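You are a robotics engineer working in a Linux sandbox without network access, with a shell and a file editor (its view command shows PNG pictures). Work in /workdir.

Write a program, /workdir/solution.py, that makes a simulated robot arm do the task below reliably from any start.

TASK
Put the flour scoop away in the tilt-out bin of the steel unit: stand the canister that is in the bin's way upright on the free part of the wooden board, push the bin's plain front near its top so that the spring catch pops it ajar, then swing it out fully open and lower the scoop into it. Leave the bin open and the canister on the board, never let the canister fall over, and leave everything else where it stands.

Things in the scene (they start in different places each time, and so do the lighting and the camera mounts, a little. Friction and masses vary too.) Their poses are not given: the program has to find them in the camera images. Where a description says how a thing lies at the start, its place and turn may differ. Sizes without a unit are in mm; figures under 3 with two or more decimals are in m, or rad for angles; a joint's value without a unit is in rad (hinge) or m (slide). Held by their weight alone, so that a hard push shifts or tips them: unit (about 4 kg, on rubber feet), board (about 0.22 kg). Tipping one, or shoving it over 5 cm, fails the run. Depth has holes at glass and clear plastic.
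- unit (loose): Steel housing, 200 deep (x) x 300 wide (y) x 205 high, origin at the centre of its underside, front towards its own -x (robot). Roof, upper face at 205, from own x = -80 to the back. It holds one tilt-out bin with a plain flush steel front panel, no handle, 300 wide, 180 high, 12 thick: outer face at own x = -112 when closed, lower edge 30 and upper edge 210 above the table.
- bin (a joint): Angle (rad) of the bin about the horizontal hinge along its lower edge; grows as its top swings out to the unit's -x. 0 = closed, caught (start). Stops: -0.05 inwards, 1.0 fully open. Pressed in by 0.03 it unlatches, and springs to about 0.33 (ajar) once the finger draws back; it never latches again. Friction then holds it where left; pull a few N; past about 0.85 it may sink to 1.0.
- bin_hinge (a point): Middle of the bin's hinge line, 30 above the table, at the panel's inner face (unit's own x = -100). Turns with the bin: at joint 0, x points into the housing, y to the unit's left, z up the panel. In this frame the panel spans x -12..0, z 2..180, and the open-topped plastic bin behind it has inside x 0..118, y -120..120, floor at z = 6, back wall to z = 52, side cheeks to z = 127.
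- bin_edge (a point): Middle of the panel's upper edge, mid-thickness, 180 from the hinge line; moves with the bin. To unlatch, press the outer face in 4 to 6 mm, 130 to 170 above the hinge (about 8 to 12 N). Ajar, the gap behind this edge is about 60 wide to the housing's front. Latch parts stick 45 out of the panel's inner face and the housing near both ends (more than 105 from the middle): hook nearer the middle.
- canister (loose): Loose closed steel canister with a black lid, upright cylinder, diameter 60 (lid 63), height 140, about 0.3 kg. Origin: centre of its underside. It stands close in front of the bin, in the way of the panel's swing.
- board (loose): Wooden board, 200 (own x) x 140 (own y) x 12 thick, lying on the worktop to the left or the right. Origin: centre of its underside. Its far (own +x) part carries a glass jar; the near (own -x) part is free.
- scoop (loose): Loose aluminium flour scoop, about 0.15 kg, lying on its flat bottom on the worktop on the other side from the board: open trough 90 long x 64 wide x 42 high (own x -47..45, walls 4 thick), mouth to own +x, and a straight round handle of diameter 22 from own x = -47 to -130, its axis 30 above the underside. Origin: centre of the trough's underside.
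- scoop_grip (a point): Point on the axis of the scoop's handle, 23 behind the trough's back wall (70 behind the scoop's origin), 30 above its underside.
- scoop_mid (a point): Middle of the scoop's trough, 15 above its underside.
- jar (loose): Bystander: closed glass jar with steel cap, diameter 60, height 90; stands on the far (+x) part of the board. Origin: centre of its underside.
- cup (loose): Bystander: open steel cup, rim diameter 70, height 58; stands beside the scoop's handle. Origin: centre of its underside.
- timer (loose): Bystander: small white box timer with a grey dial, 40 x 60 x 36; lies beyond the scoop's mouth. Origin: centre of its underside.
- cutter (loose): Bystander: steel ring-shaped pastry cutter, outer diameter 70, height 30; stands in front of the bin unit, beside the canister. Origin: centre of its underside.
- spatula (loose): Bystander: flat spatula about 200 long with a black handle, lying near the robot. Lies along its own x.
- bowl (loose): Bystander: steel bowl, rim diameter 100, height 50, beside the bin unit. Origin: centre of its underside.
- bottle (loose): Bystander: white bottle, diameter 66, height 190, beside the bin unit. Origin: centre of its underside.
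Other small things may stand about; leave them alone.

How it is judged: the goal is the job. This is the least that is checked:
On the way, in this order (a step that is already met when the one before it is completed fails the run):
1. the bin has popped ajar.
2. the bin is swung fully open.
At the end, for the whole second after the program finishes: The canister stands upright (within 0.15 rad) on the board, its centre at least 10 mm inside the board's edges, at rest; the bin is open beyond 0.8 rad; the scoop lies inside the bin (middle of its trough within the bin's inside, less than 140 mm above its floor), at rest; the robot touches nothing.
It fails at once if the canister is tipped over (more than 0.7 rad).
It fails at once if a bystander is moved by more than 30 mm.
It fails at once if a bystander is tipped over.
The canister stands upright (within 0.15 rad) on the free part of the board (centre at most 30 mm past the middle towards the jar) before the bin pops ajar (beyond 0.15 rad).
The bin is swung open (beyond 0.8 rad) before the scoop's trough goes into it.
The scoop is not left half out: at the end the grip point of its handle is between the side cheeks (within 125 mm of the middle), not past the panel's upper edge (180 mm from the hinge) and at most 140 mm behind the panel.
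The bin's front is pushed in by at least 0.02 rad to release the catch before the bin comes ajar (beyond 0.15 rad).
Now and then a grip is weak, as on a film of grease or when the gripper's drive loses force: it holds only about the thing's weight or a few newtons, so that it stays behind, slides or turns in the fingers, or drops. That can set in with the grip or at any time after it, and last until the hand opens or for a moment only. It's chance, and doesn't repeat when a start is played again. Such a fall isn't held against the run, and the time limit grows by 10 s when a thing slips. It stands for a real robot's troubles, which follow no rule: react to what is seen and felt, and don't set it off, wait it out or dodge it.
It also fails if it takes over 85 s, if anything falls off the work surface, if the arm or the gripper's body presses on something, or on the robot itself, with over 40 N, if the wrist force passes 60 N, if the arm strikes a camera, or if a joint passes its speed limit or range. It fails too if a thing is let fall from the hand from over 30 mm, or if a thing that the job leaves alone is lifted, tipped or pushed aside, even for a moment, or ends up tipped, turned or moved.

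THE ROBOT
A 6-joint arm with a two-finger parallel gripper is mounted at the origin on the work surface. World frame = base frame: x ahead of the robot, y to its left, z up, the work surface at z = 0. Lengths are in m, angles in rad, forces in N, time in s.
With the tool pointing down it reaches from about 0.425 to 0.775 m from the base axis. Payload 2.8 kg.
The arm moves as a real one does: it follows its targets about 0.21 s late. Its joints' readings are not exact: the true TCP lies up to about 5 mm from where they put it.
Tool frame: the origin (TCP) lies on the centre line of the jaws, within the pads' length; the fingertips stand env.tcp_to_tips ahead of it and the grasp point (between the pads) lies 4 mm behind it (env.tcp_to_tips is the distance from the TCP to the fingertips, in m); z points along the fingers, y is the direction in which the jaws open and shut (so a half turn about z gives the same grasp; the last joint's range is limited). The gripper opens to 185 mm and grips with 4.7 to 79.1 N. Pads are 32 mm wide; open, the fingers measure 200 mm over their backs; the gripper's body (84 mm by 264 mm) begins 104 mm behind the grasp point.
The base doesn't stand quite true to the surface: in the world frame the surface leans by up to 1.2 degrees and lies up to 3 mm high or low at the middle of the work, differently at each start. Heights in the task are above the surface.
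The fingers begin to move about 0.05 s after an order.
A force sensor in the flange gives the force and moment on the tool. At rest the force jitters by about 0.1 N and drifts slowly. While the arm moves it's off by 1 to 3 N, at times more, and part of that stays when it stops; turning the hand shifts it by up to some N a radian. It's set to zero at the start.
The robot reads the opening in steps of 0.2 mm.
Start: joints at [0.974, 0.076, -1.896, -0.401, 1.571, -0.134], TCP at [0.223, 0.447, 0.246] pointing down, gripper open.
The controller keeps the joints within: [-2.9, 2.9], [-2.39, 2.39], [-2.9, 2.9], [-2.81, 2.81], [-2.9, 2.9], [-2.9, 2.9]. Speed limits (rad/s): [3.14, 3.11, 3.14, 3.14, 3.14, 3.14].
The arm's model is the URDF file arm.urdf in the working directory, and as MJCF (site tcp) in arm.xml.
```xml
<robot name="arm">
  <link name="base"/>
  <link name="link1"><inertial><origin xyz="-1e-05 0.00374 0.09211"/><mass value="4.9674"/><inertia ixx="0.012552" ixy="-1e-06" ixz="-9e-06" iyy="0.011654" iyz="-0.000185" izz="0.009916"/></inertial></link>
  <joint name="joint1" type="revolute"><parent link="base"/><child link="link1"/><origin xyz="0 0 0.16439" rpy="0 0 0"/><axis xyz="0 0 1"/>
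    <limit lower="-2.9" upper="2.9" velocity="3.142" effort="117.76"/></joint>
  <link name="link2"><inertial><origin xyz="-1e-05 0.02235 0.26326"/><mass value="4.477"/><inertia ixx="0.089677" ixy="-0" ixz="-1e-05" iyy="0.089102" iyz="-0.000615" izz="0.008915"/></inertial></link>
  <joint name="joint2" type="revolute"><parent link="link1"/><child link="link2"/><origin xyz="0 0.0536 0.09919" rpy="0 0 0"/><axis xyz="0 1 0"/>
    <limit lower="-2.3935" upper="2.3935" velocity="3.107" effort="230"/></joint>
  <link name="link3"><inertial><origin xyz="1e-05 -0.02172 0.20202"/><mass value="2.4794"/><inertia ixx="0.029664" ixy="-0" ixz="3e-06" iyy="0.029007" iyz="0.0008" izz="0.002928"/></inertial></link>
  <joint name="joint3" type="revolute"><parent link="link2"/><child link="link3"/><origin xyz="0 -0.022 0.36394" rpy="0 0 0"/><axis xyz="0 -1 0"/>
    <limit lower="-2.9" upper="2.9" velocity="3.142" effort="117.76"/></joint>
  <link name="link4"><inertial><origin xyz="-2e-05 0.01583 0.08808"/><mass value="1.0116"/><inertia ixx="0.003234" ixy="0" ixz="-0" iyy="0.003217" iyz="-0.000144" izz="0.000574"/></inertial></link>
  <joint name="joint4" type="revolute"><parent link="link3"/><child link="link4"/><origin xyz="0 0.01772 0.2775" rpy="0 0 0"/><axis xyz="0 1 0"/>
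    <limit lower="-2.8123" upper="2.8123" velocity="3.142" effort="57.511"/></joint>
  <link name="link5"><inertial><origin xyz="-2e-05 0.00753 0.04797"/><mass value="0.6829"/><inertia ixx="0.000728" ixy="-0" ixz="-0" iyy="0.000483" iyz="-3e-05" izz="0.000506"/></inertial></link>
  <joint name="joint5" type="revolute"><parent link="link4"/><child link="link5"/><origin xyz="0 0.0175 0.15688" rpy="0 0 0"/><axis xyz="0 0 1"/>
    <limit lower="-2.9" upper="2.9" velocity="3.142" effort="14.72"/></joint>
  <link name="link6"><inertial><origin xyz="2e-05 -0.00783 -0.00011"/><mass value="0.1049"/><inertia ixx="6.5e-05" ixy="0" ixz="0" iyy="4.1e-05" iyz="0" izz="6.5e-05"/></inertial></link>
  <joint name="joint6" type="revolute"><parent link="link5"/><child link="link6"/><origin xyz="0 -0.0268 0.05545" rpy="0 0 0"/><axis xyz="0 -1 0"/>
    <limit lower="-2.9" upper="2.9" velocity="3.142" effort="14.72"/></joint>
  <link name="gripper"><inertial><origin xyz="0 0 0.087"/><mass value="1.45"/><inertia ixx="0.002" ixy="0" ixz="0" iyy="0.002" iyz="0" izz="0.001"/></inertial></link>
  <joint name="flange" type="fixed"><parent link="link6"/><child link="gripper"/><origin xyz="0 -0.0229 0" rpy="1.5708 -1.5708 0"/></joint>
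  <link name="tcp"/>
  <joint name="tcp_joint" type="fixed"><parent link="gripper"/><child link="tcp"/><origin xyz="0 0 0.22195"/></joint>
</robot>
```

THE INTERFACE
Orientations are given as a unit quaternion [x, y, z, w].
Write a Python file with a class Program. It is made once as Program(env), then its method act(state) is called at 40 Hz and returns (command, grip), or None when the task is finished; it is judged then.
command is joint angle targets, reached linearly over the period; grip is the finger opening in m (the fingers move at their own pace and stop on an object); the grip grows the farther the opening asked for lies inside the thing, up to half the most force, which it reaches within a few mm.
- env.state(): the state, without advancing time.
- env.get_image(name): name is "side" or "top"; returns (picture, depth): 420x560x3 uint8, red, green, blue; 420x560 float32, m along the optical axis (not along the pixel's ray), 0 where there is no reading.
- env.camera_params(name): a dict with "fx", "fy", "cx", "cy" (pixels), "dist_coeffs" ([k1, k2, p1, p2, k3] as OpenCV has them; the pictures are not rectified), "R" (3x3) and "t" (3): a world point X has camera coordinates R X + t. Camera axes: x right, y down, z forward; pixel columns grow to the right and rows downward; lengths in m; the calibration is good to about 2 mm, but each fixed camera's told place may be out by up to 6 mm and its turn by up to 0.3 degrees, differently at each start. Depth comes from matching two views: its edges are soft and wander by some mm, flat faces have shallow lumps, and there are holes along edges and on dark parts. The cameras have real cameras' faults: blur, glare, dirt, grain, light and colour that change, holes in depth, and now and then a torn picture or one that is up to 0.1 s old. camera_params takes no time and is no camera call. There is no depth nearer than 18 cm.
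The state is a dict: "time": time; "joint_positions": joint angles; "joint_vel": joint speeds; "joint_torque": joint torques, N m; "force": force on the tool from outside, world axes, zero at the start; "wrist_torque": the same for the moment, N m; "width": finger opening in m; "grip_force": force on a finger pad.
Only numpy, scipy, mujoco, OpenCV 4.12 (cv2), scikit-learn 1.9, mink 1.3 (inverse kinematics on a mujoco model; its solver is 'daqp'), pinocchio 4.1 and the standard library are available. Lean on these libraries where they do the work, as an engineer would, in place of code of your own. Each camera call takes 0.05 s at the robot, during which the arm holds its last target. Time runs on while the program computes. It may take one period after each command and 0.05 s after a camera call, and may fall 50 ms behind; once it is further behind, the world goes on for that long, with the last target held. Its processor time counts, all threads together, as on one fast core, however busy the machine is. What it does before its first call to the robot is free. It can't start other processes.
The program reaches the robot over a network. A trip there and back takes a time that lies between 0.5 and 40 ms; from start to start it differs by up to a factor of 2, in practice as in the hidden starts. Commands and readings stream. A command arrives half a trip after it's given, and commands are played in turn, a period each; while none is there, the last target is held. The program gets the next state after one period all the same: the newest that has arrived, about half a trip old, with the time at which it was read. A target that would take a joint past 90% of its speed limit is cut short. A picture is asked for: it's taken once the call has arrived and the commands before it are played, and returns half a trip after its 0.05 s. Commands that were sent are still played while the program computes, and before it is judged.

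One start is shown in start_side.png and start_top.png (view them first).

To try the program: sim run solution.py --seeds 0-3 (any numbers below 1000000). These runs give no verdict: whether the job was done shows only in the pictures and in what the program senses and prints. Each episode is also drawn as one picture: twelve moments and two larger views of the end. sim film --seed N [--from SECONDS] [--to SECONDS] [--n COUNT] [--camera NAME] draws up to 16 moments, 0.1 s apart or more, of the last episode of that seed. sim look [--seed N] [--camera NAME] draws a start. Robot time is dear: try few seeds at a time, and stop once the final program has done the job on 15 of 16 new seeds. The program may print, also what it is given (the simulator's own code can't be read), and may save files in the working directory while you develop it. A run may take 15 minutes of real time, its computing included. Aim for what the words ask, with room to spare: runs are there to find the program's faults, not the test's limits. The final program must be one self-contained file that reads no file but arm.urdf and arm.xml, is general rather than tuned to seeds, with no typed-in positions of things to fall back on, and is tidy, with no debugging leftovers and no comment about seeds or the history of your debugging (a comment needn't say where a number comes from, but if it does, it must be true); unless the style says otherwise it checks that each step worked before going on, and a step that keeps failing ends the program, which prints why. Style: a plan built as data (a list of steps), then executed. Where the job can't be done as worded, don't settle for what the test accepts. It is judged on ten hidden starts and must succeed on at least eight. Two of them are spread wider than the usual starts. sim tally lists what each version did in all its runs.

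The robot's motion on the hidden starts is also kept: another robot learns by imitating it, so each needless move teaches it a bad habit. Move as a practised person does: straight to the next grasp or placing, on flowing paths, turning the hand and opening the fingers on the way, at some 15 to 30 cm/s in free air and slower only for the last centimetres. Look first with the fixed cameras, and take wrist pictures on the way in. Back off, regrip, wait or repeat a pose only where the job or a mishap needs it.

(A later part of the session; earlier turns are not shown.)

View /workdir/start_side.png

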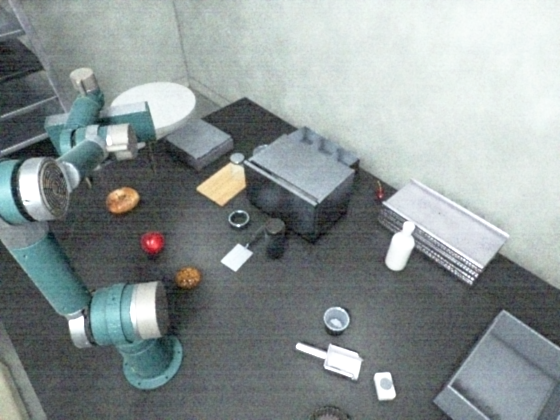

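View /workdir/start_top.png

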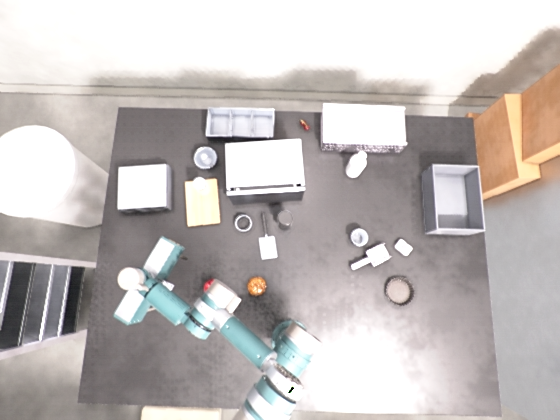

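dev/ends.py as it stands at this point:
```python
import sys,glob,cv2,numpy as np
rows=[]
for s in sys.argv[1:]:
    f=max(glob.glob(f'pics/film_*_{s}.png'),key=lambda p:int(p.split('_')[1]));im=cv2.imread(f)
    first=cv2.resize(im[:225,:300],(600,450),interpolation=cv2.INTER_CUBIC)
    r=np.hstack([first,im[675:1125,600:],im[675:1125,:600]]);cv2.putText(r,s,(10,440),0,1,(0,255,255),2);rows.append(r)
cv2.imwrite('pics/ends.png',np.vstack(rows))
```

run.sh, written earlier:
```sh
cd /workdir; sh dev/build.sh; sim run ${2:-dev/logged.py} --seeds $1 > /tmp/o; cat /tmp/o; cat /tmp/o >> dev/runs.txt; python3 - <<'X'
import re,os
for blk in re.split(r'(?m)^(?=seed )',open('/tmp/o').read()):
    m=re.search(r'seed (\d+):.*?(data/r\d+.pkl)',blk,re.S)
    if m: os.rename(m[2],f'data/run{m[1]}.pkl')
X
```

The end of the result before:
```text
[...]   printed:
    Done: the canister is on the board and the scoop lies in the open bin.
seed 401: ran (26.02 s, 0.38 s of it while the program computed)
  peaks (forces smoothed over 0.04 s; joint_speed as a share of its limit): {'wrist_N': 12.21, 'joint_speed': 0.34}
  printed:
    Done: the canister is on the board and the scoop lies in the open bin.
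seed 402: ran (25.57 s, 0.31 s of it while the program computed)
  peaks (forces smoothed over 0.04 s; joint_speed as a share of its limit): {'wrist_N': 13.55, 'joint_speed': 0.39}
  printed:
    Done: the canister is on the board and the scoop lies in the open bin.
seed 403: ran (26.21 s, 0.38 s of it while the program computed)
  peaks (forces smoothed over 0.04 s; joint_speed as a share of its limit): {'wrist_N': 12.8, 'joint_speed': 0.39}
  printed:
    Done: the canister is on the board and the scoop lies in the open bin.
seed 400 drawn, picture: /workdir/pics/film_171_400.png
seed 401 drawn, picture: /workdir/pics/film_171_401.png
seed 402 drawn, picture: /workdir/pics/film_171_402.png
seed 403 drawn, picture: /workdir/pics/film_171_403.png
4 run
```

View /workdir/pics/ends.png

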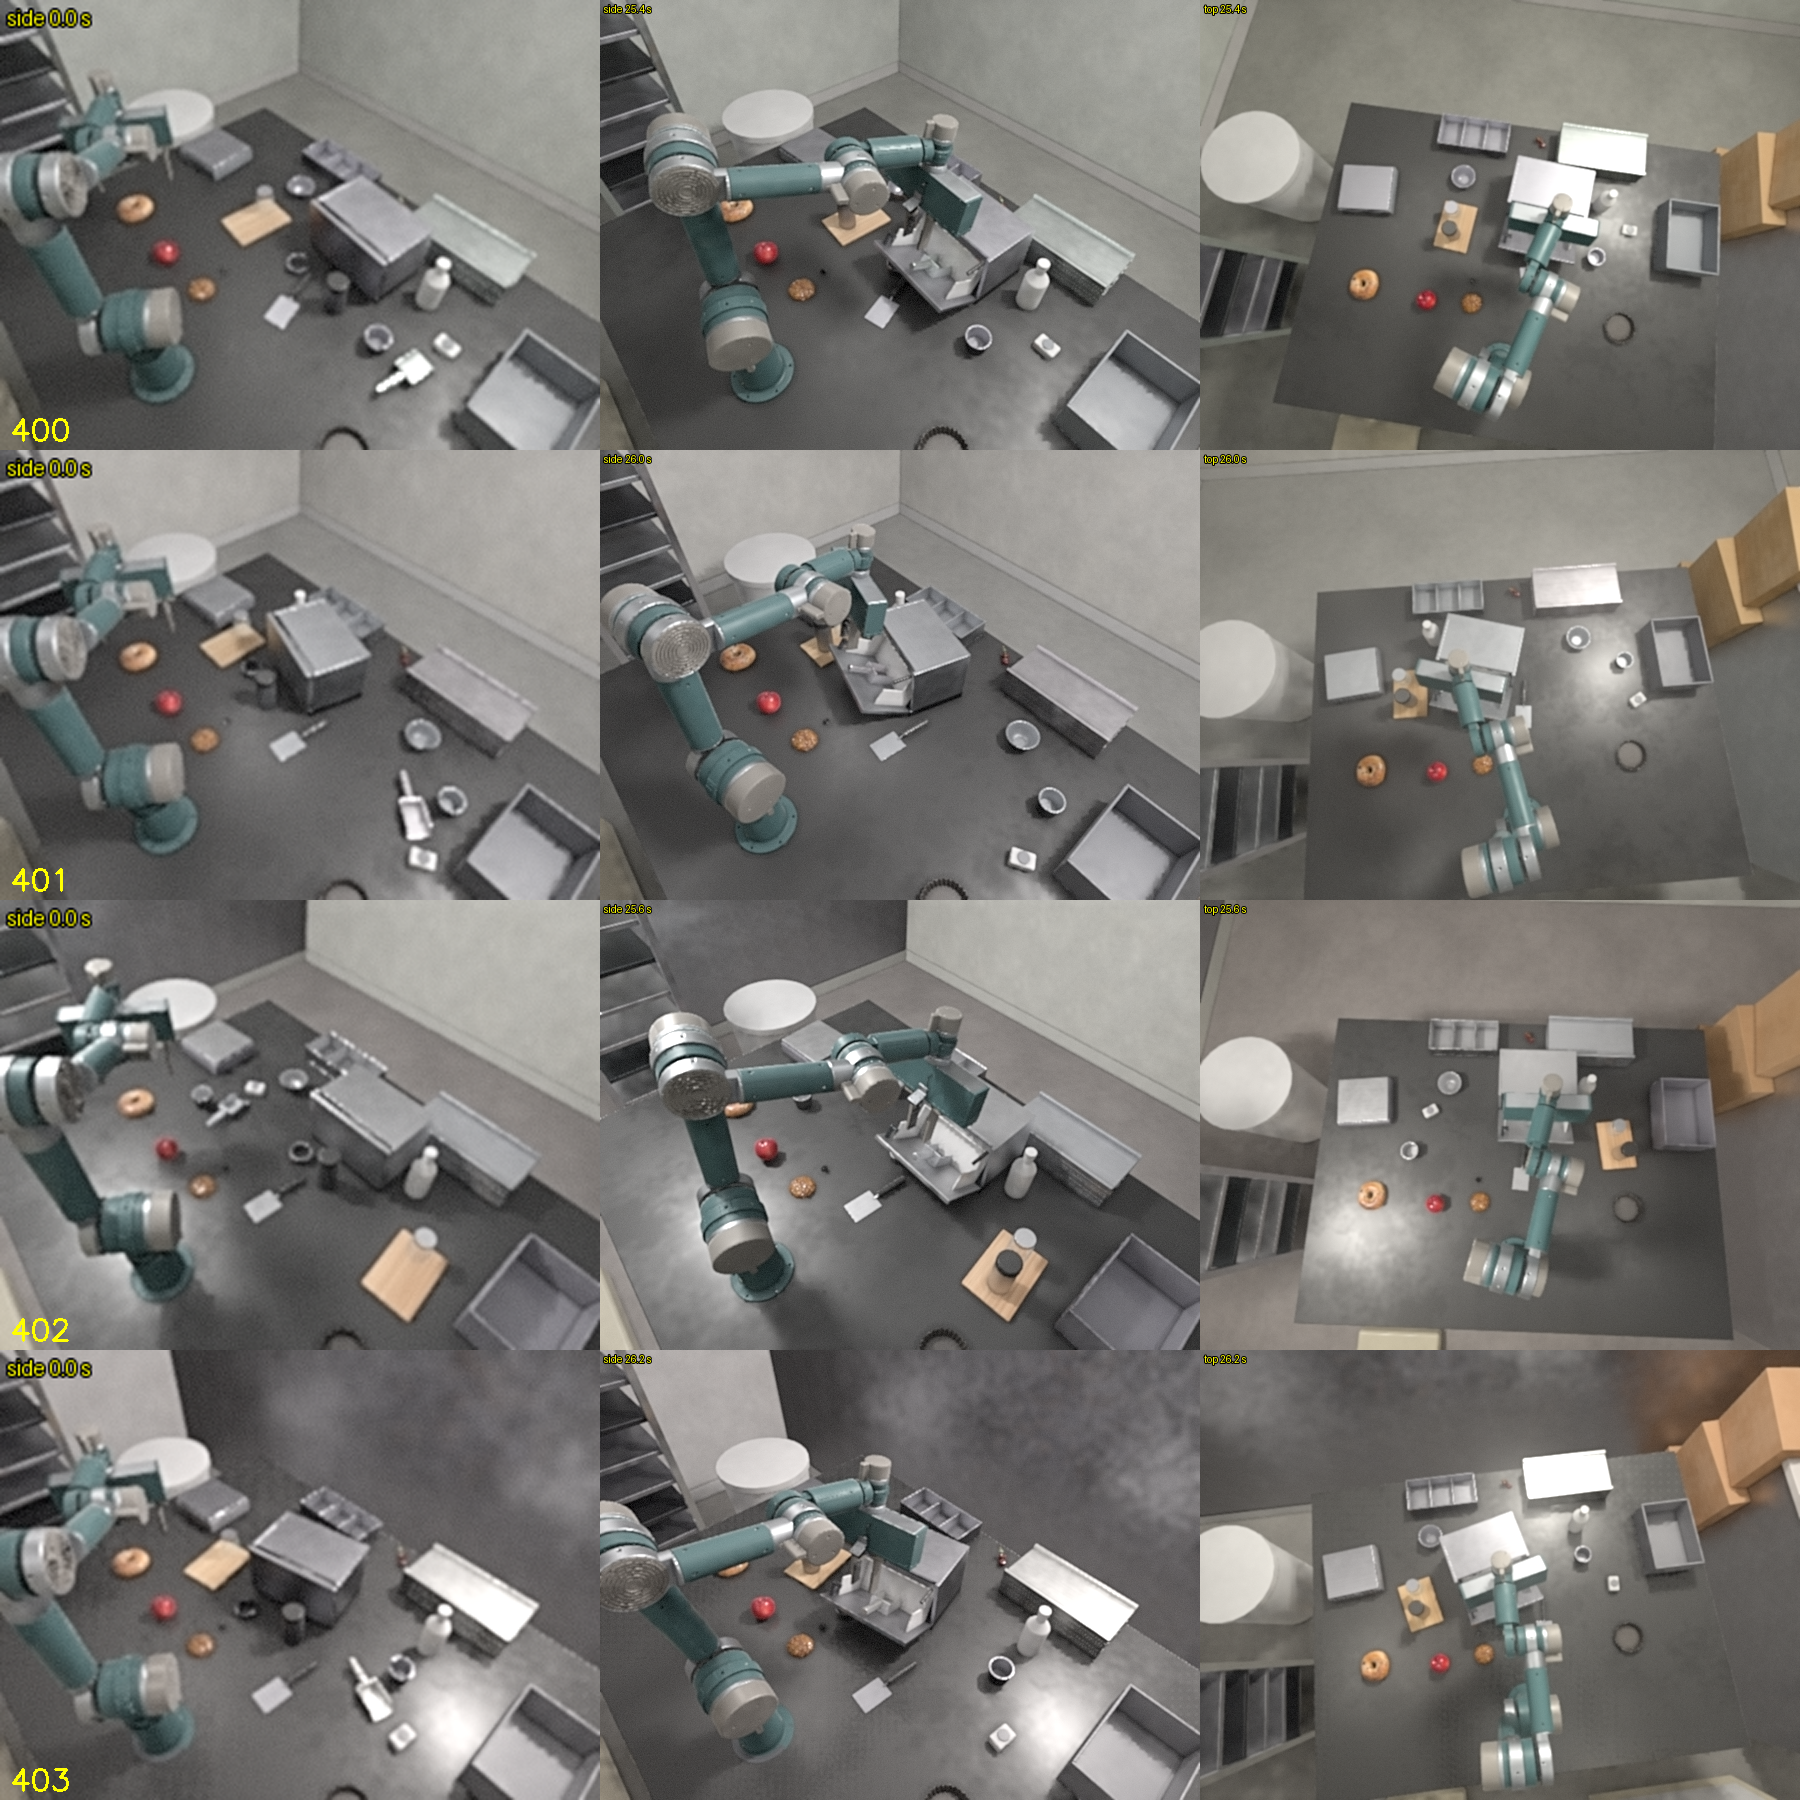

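```bash
cd /workdir && sh dev/run.sh 404-407 solution.py; python3 dev/ends.py 404 405 406 407
```

View /workdir/pics/ends.png

```text
seed 404: ran (27.68 s, 0.39 s of it while the program computed)
  peaks (forces smoothed over 0.04 s; joint_speed as a share of its limit): {'wrist_N': 12.81, 'joint_speed': 0.63}
  printed:
    Done: the canister is on the board and the scoop lies in the open bin.
seed 405: ran (25.97 s, 0.42 s of it while the program computed)
  peaks (forces smoothed over 0.04 s; joint_speed as a share of its limit): {'wrist_N': 13.51, 'joint_speed': 0.39}
  printed:
    Done: the canister is on the board and the scoop lies in the open bin.
seed 406: ran (26.01 s, 0.31 s of it while the program computed)
  peaks (forces smoothed over 0.04 s; joint_speed as a share of its limit): {'wrist_N': 11.98, 'joint_speed': 0.45}
  printed:
    Failed to stand the canister on the board: the grip was weak. Trying again.
    Done: the canister is on the board and the scoop lies in the open bin.
seed 407: ran (25.51 s, 0.45 s of it while the program computed)
  peaks (forces smoothed over 0.04 s; joint_speed as a share of its limit): {'wrist_N': 11.42, 'joint_speed': 0.31}
  printed:
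    Done: the canister is on the board and the scoop lies in the open bin.
seed 404 drawn, picture: /workdir/pics/film_175_404.png
seed 405 drawn, picture: /workdir/pics/film_175_405.png
seed 406 drawn, picture: /workdir/pics/film_175_406.png
seed 407 drawn, picture: /workdir/pics/film_175_407.png
4 run
```

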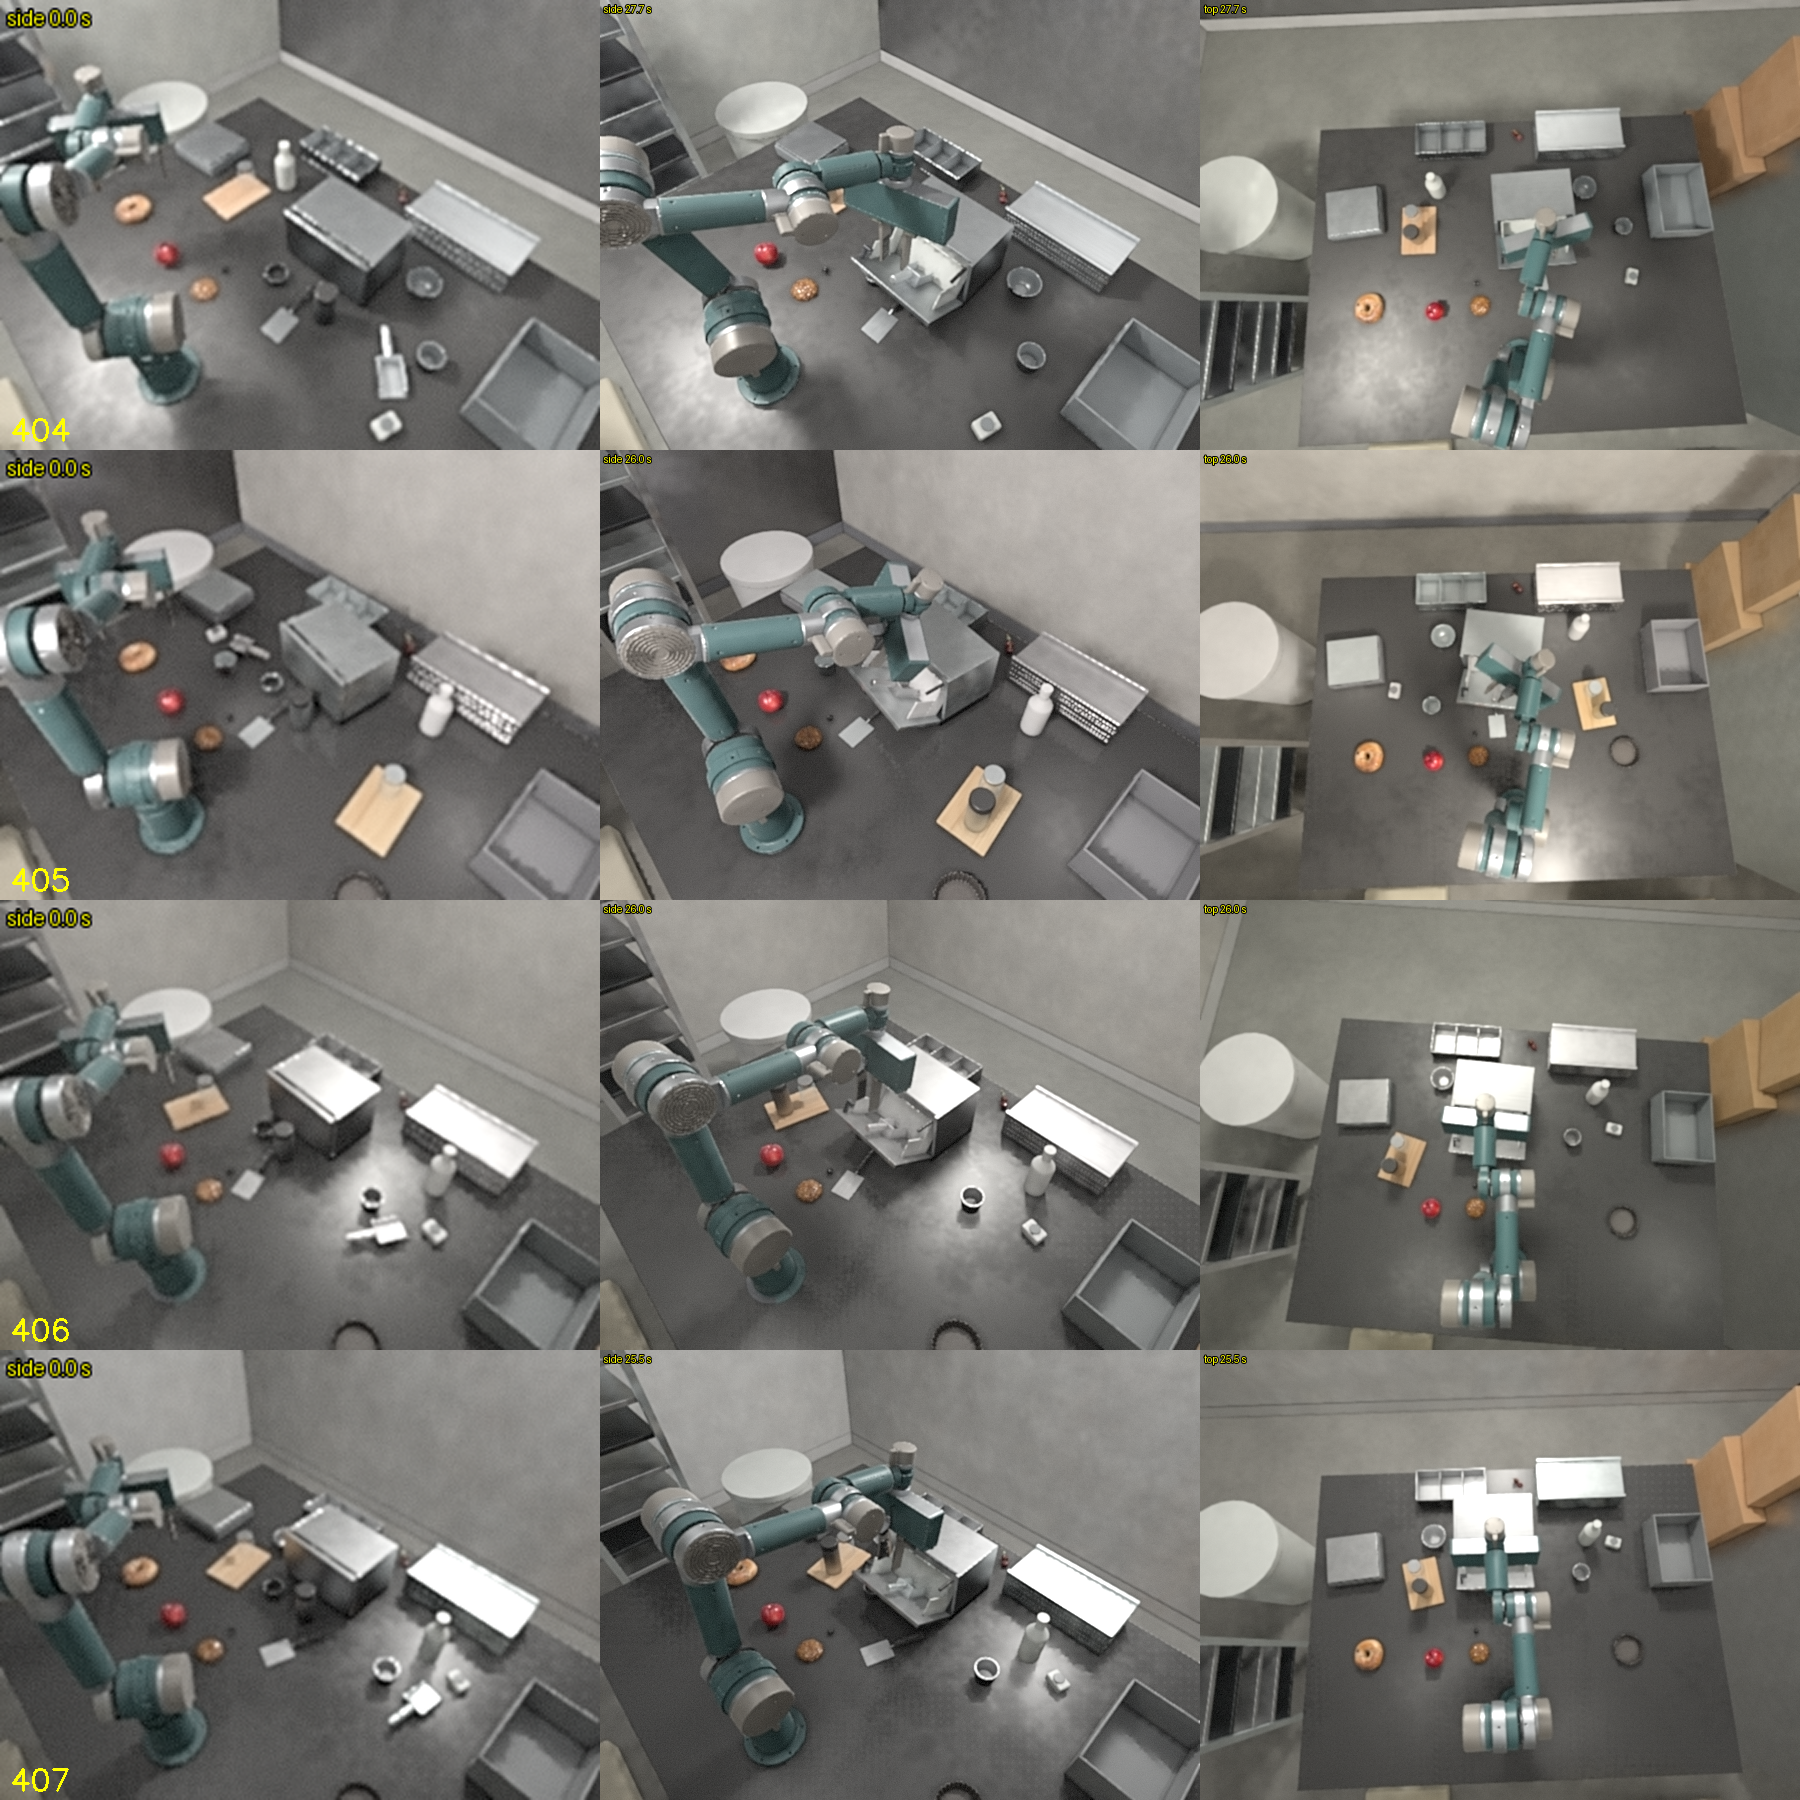

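```bash
cd /workdir && sh dev/run.sh 408-411 solution.py; python3 dev/ends.py 408 409 410 411
```

View /workdir/pics/ends.png

```text
seed 408: ran (26.88 s, 0.38 s of it while the program computed)
  peaks (forces smoothed over 0.04 s; joint_speed as a share of its limit): {'wrist_N': 10.92, 'joint_speed': 0.58}
  printed:
    Failed to carry the scoop over the bin: the grip was weak. Trying again.
    Done: the canister is on the board and the scoop lies in the open bin.
seed 409: ran (25.39 s, 0.41 s of it while the program computed)
  peaks (forces smoothed over 0.04 s; joint_speed as a share of its limit): {'wrist_N': 12.8, 'joint_speed': 0.35}
  printed:
    Done: the canister is on the board and the scoop lies in the open bin.
seed 410: ran (26.17 s, 0.31 s of it while the program computed)
  peaks (forces smoothed over 0.04 s; joint_speed as a share of its limit): {'wrist_N': 12.42, 'joint_speed': 0.45}
  printed:
    Done: the canister is on the board and the scoop lies in the open bin.
seed 411: ran (25.71 s, 0.34 s of it while the program computed)
  peaks (forces smoothed over 0.04 s; joint_speed as a share of its limit): {'wrist_N': 11.98, 'joint_speed': 0.33}
  printed:
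    Done: the canister is on the board and the scoop lies in the open bin.
seed 408 drawn, picture: /workdir/pics/film_179_408.png
seed 409 drawn, picture: /workdir/pics/film_179_409.png
seed 410 drawn, picture: /workdir/pics/film_179_410.png
seed 411 drawn, picture: /workdir/pics/film_179_411.png
4 run
```

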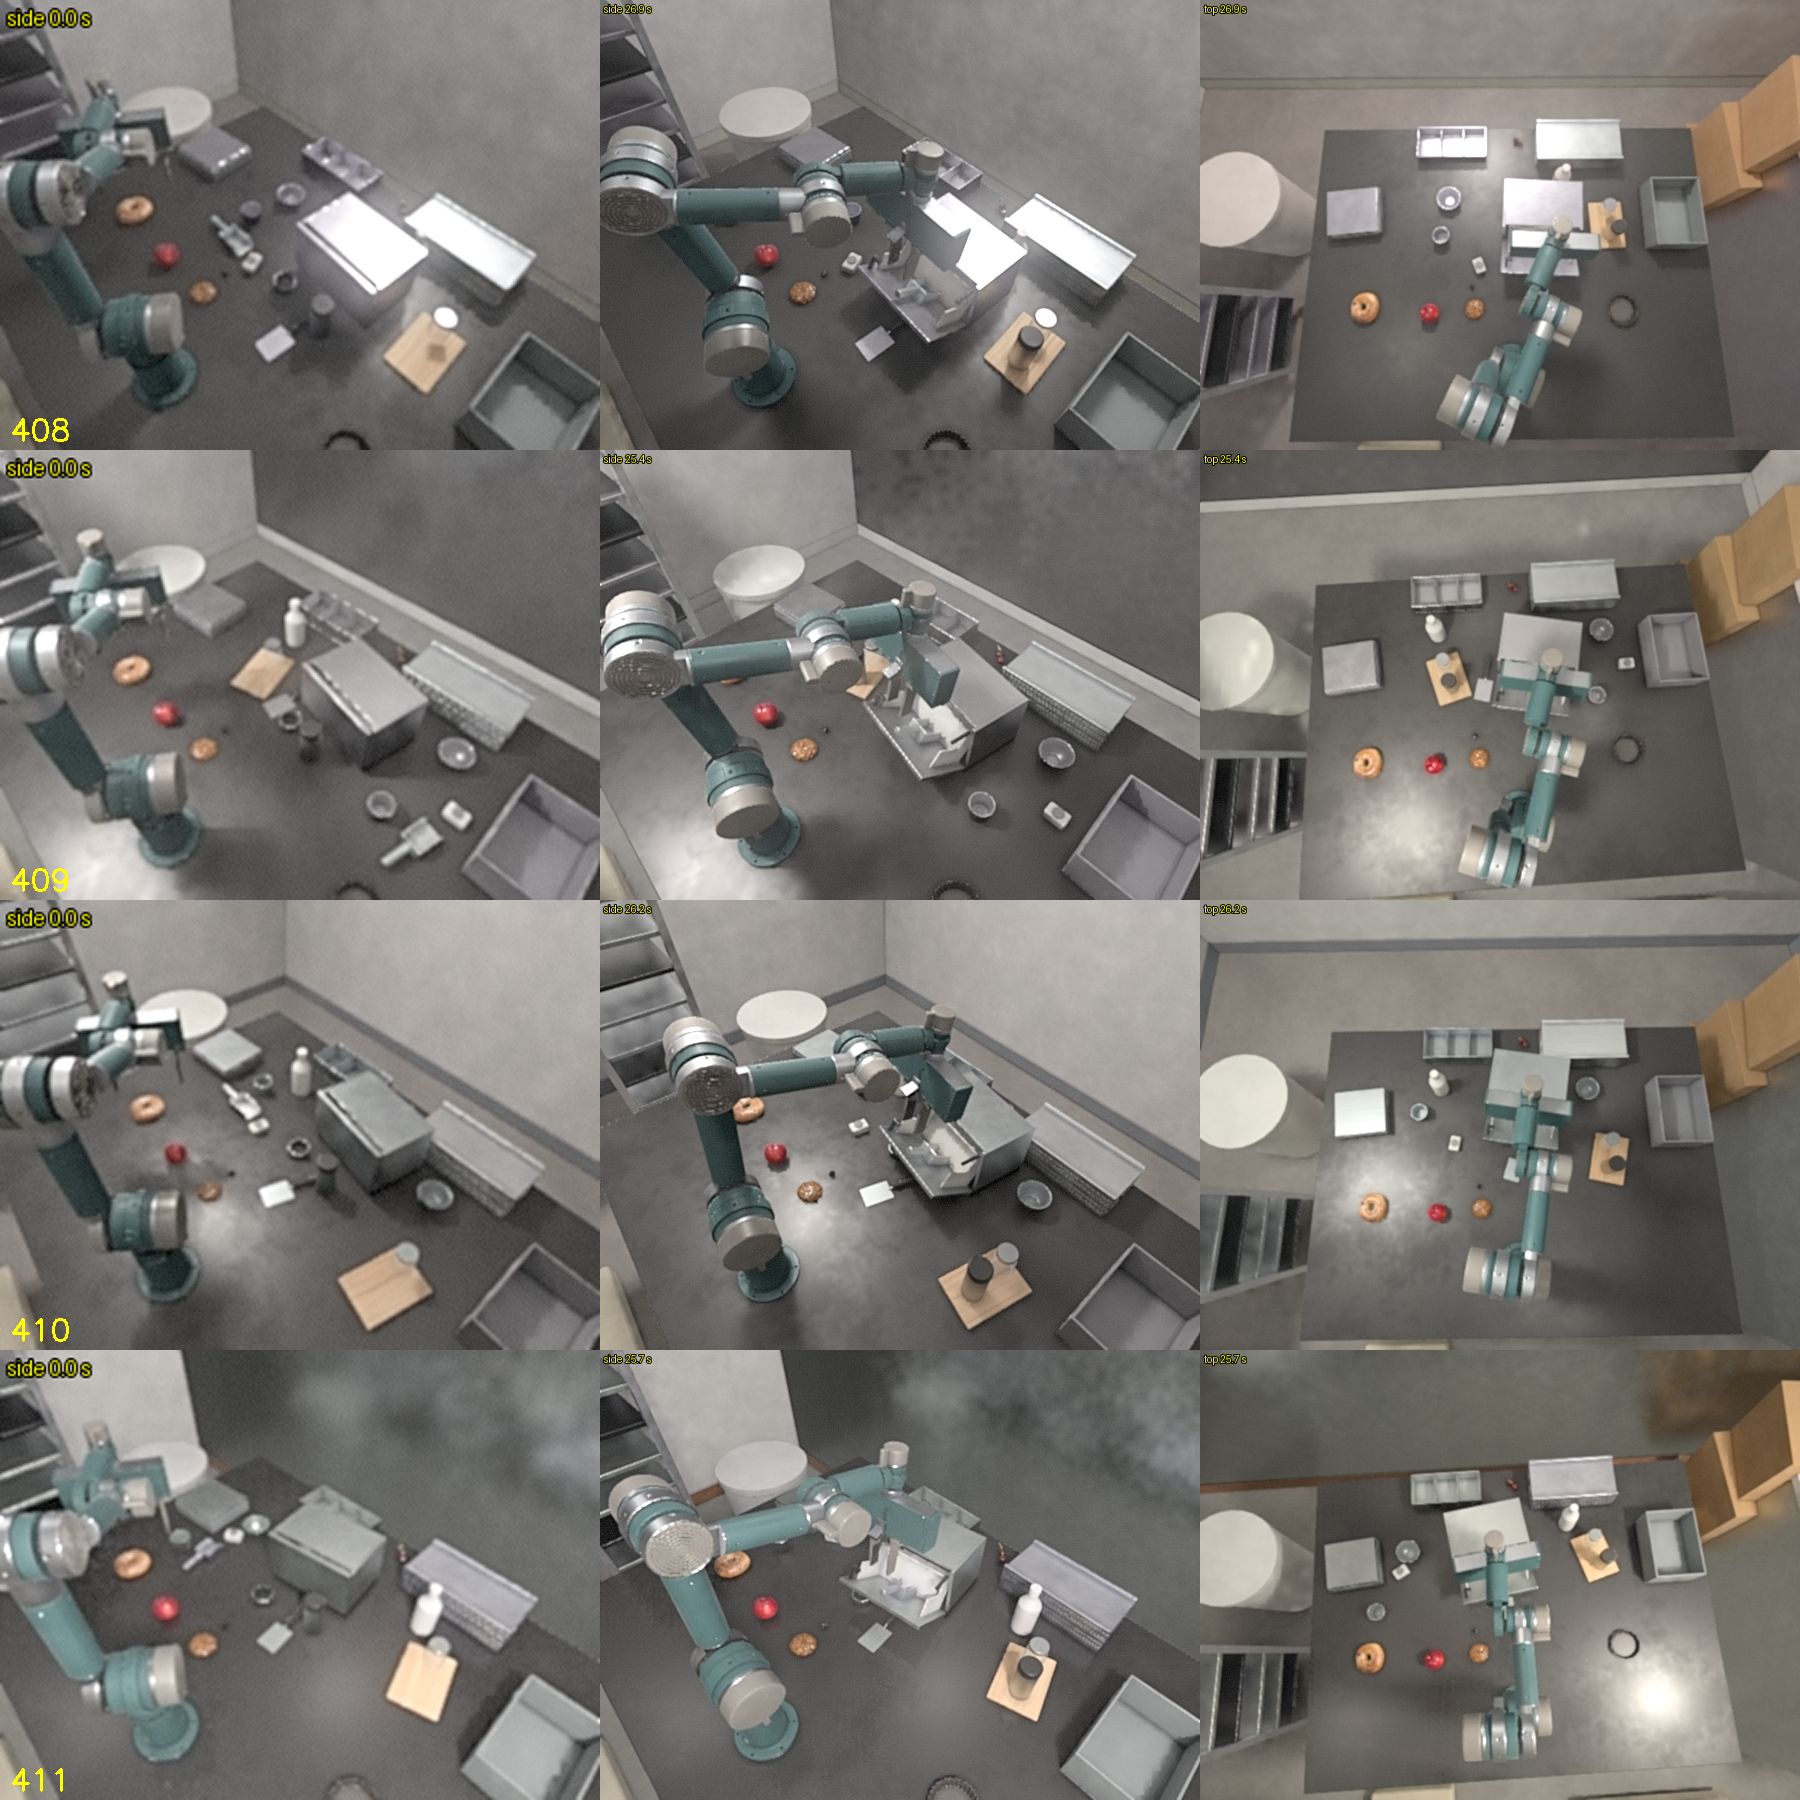

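```bash
cd /workdir && sh dev/run.sh 412-415 solution.py; python3 dev/ends.py 412 413 414 415; md5sum solution.py; sim tally | tail -12; grep -nE "seed|debug|open\(|print\(|pickle" solution.py; wc -l solution.py
```

View /workdir/pics/ends.png

```text
seed 412: ran (25.74 s, 0.32 s of it while the program computed)
  peaks (forces smoothed over 0.04 s; joint_speed as a share of its limit): {'wrist_N': 12.66, 'joint_speed': 0.55}
  printed:
    Failed to stand the canister on the board: the grip was weak. Trying again.
    Done: the canister is on the board and the scoop lies in the open bin.
seed 413: ran (24.76 s, 0.31 s of it while the program computed)
  peaks (forces smoothed over 0.04 s; joint_speed as a share of its limit): {'wrist_N': 13.01, 'joint_speed': 0.37}
  printed:
    Done: the canister is on the board and the scoop lies in the open bin.
seed 414: ran (26.66 s, 0.39 s of it while the program computed)
  peaks (forces smoothed over 0.04 s; joint_speed as a share of its limit): {'wrist_N': 12.06, 'joint_speed': 0.42}
  printed:
    Done: the canister is on the board and the scoop lies in the open bin.
seed 415: ran (25.62 s, 0.39 s of it while the program computed)
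  peaks (forces smoothed over 0.04 s; joint_speed as a share of its limit): {'wrist_N': 13.13, 'joint_speed': 0.44}
  printed:
    Done: the canister is on the board and the scoop lies in the open bin.
seed 412 drawn, picture: /workdir/pics/film_183_412.png
seed 413 drawn, picture: /workdir/pics/film_183_413.png
seed 414 drawn, picture: /workdir/pics/film_183_414.png
seed 415 drawn, picture: /workdir/pics/film_183_415.png
4 run
167390c9ceeb3c7163b2f08497b3e311  solution.py
version 8, dev/x.py: 3 runs, on seeds 7,9,22; peak wrist force 12 N, highest fall 50 mm, largest shift of a thing to be left alone 72 mm
version 9, dev/x.py: 3 runs, on seeds 7,9,24; peak wrist force 60 N, highest fall 92 mm, largest shift of a thing to be left alone 3 mm
version 10, dev/x.py: 2 runs, on seeds 9,24; peak wrist force 16 N, highest fall 40 mm, largest shift of a thing to be left alone 0 mm
version 11, dev/x.py: 4 runs, on seeds 9,24; peak wrist force 14 N, highest fall 0 mm, largest shift of a thing to be left alone 1 mm
version 12, solution.py: 8 runs, on seeds 100-107; peak wrist force 13 N, highest fall 12 mm, largest shift of a thing to be left alone 0 mm
version 13, dev/x.py: 4 runs, on seeds 9,24; peak wrist force 14 N, highest fall 0 mm, largest shift of a thing to be left alone 138 mm
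version 14, solution.py: 12 runs, on seeds 108-119; peak wrist force 16 N, highest fall 1 mm, largest shift of a thing to be left alone 14 mm
version 15, dev/x.py: 6 runs, on seeds 5,11,116,212,216,245; peak wrist force 14 N, highest fall 146 mm, largest shift of a thing to be left alone 0 mm
version 16, dev/x.py: 1 runs, on seeds 212; peak wrist force 12 N, highest fall 0 mm, largest shift of a thing to be left alone 0 mm
version 17, solution.py: 12 runs, on seeds 300-311; peak wrist force 16 N, highest fall 1 mm, largest shift of a thing to be left alone 9 mm
version 18, dev/logged.py: 1 runs, on seeds 308; peak wrist force 12 N, highest fall 0 mm, largest shift of a thing to be left alone 0 mm
version 19, solution.py as it stands: 16 runs, on seeds 400-415; peak wrist force 14 N, highest fall 1 mm, largest shift of a thing to be left alone 0 mm
1094:    def bin_is_not_open(self):
1172:    def check_open(self):
1174:        if self.bin_is_not_open():
1446:                    print(f"Stopped: could not {step.name}: {failure}.")
1448:                print(f"Failed to {step.name}: {failure}. Trying again.")
1450:        print("Done: the canister is on the board and the scoop lies in the open bin.")
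1454 solution.py
```

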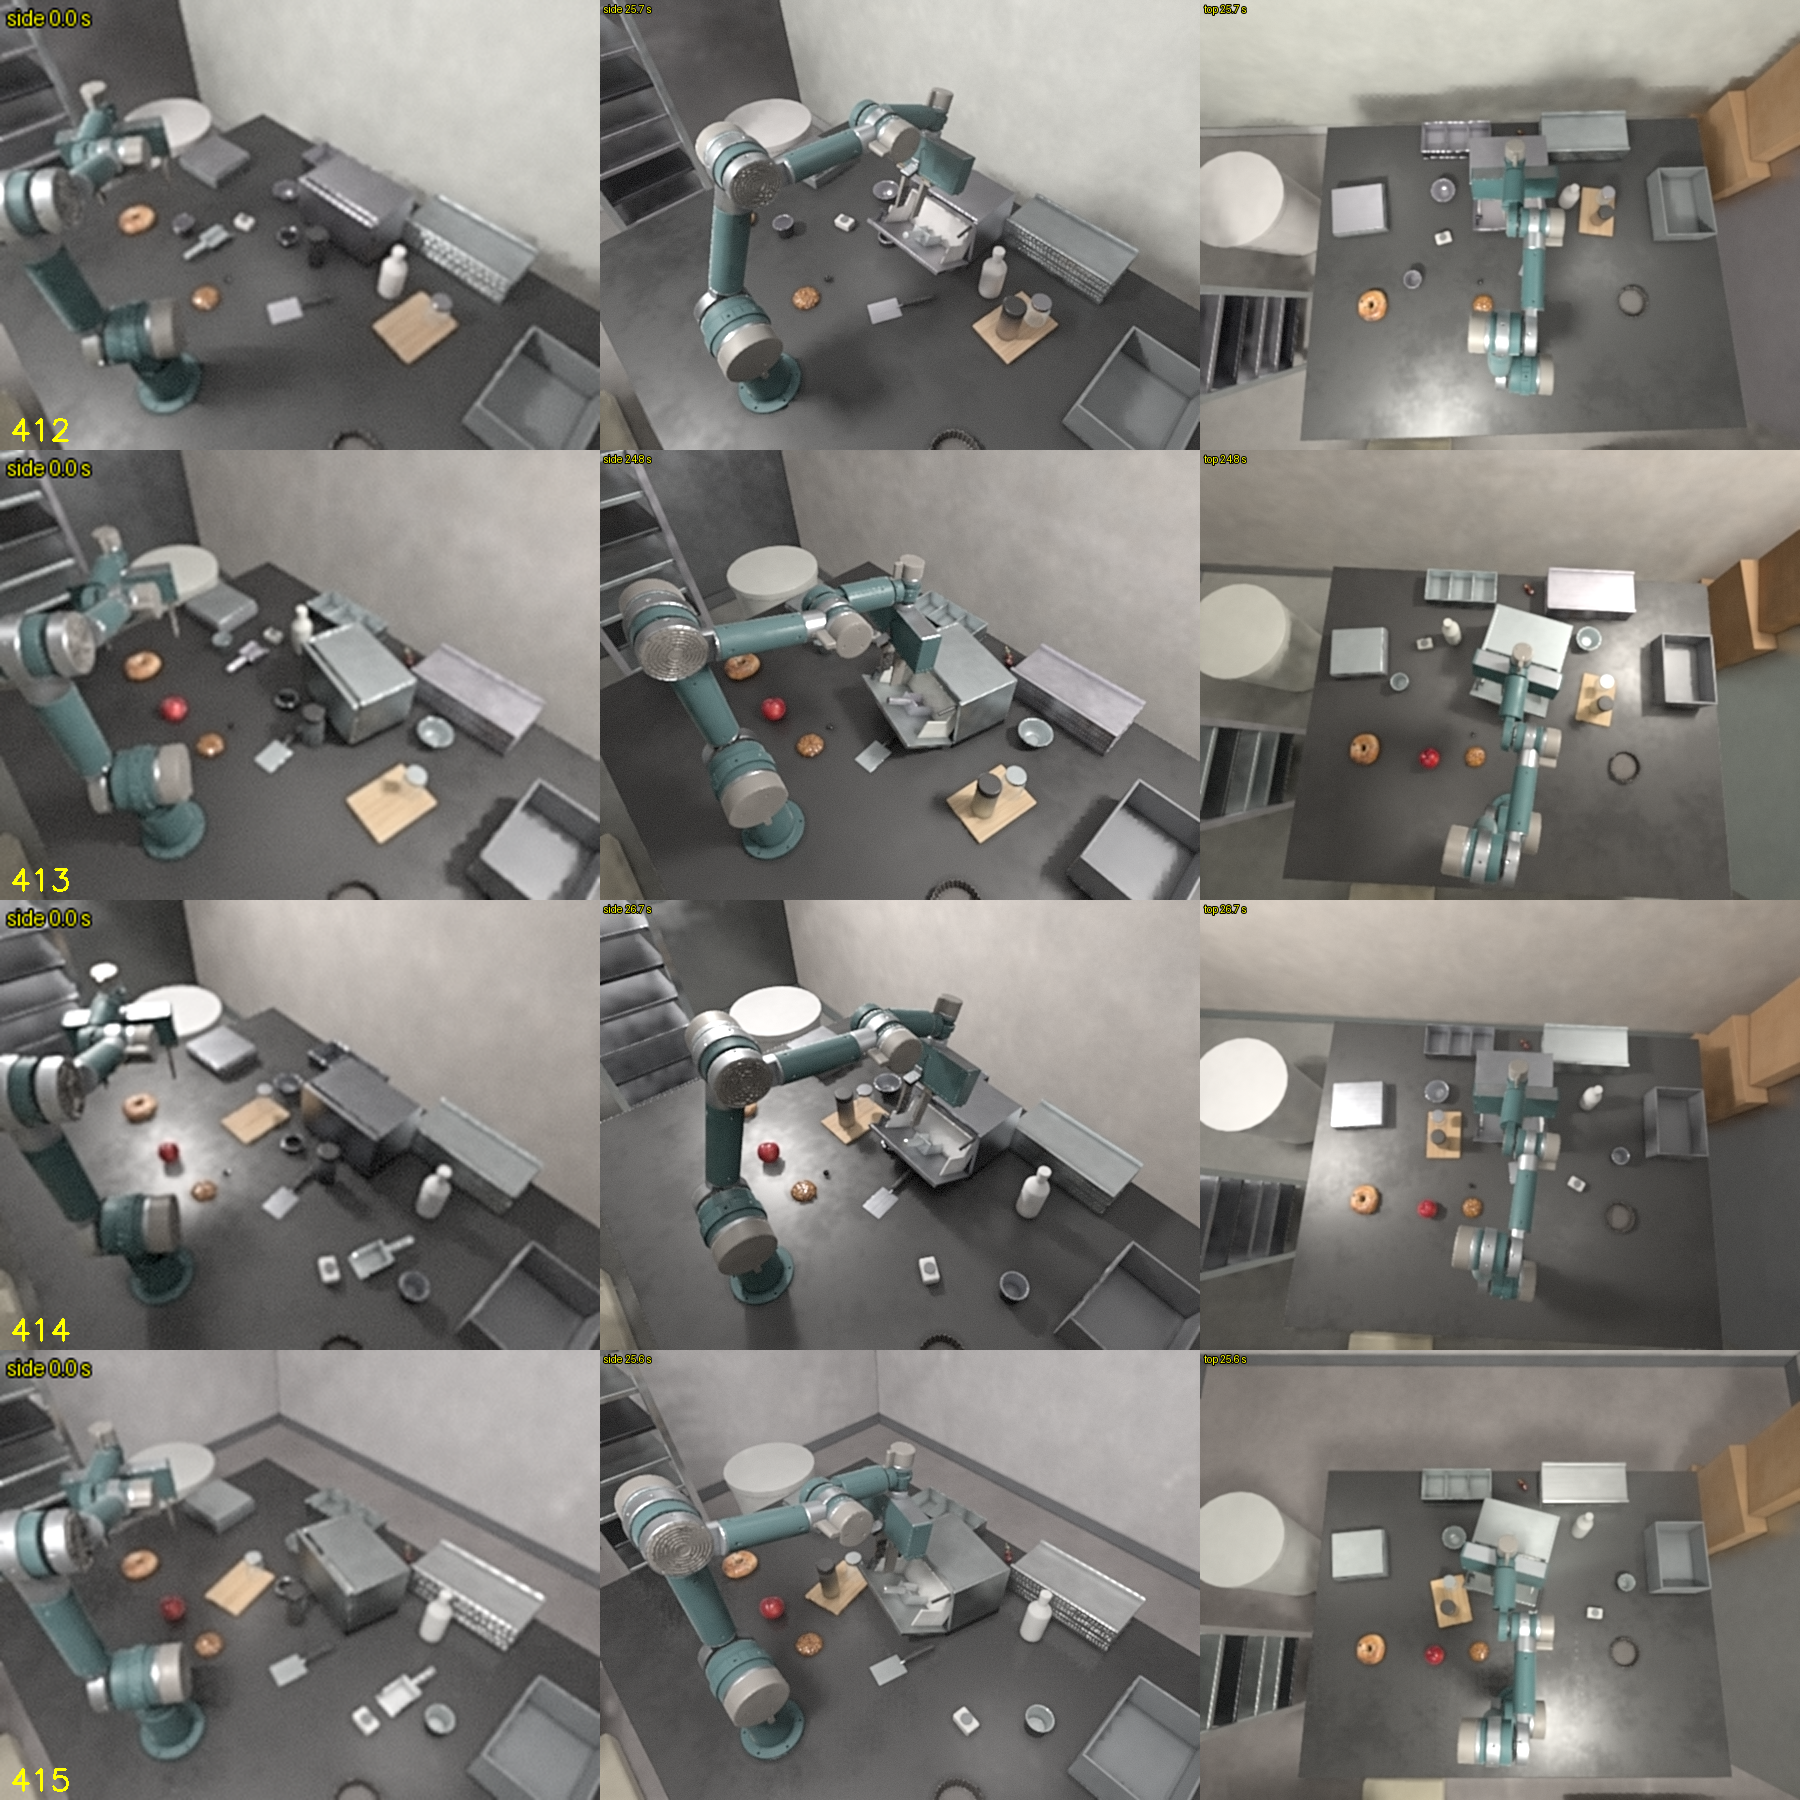

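```bash
cd /workdir && sim tally --help 2>&1 | head; sim tally | head -9; sim film --seed 112 --from 2.5 --to 8.5 --n 4 --camera top;  sim film --seed 311 --from 2.5 --to 8.5 --n 4 --camera top; sim film --seed 112 --from 0 --to 9.5 --n 2 --camera side;  sim film --seed 311 --from 0 --to 9.5 --n 2 --camera side
```

```text
usage: sim tally [-h] [program]

positional arguments:
  program

options:
  -h, --help  show this help message and exit
versions 1-7: 111 runs
version 8, dev/x.py: 3 runs, on seeds 7,9,22; peak wrist force 12 N, highest fall 50 mm, largest shift of a thing to be left alone 72 mm
version 9, dev/x.py: 3 runs, on seeds 7,9,24; peak wrist force 60 N, highest fall 92 mm, largest shift of a thing to be left alone 3 mm
version 10, dev/x.py: 2 runs, on seeds 9,24; peak wrist force 16 N, highest fall 40 mm, largest shift of a thing to be left alone 0 mm
version 11, dev/x.py: 4 runs, on seeds 9,24; peak wrist force 14 N, highest fall 0 mm, largest shift of a thing to be left alone 1 mm
version 12, solution.py: 8 runs, on seeds 100-107; peak wrist force 13 N, highest fall 12 mm, largest shift of a thing to be left alone 0 mm
version 13, dev/x.py: 4 runs, on seeds 9,24; peak wrist force 14 N, highest fall 0 mm, largest shift of a thing to be left alone 138 mm
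version 14, solution.py: 12 runs, on seeds 108-119; peak wrist force 16 N, highest fall 1 mm, largest shift of a thing to be left alone 14 mm
version 15, dev/x.py: 6 runs, on seeds 5,11,116,212,216,245; peak wrist force 14 N, highest fall 146 mm, largest shift of a thing to be left alone 0 mm
picture: /workdir/pics/part_8_112.png
picture: /workdir/pics/part_9_311.png
picture: /workdir/pics/part_10_112.png
picture: /workdir/pics/part_11_311.png
```

View /workdir/pics/part_10_112.png

View /workdir/pics/part_11_311.png

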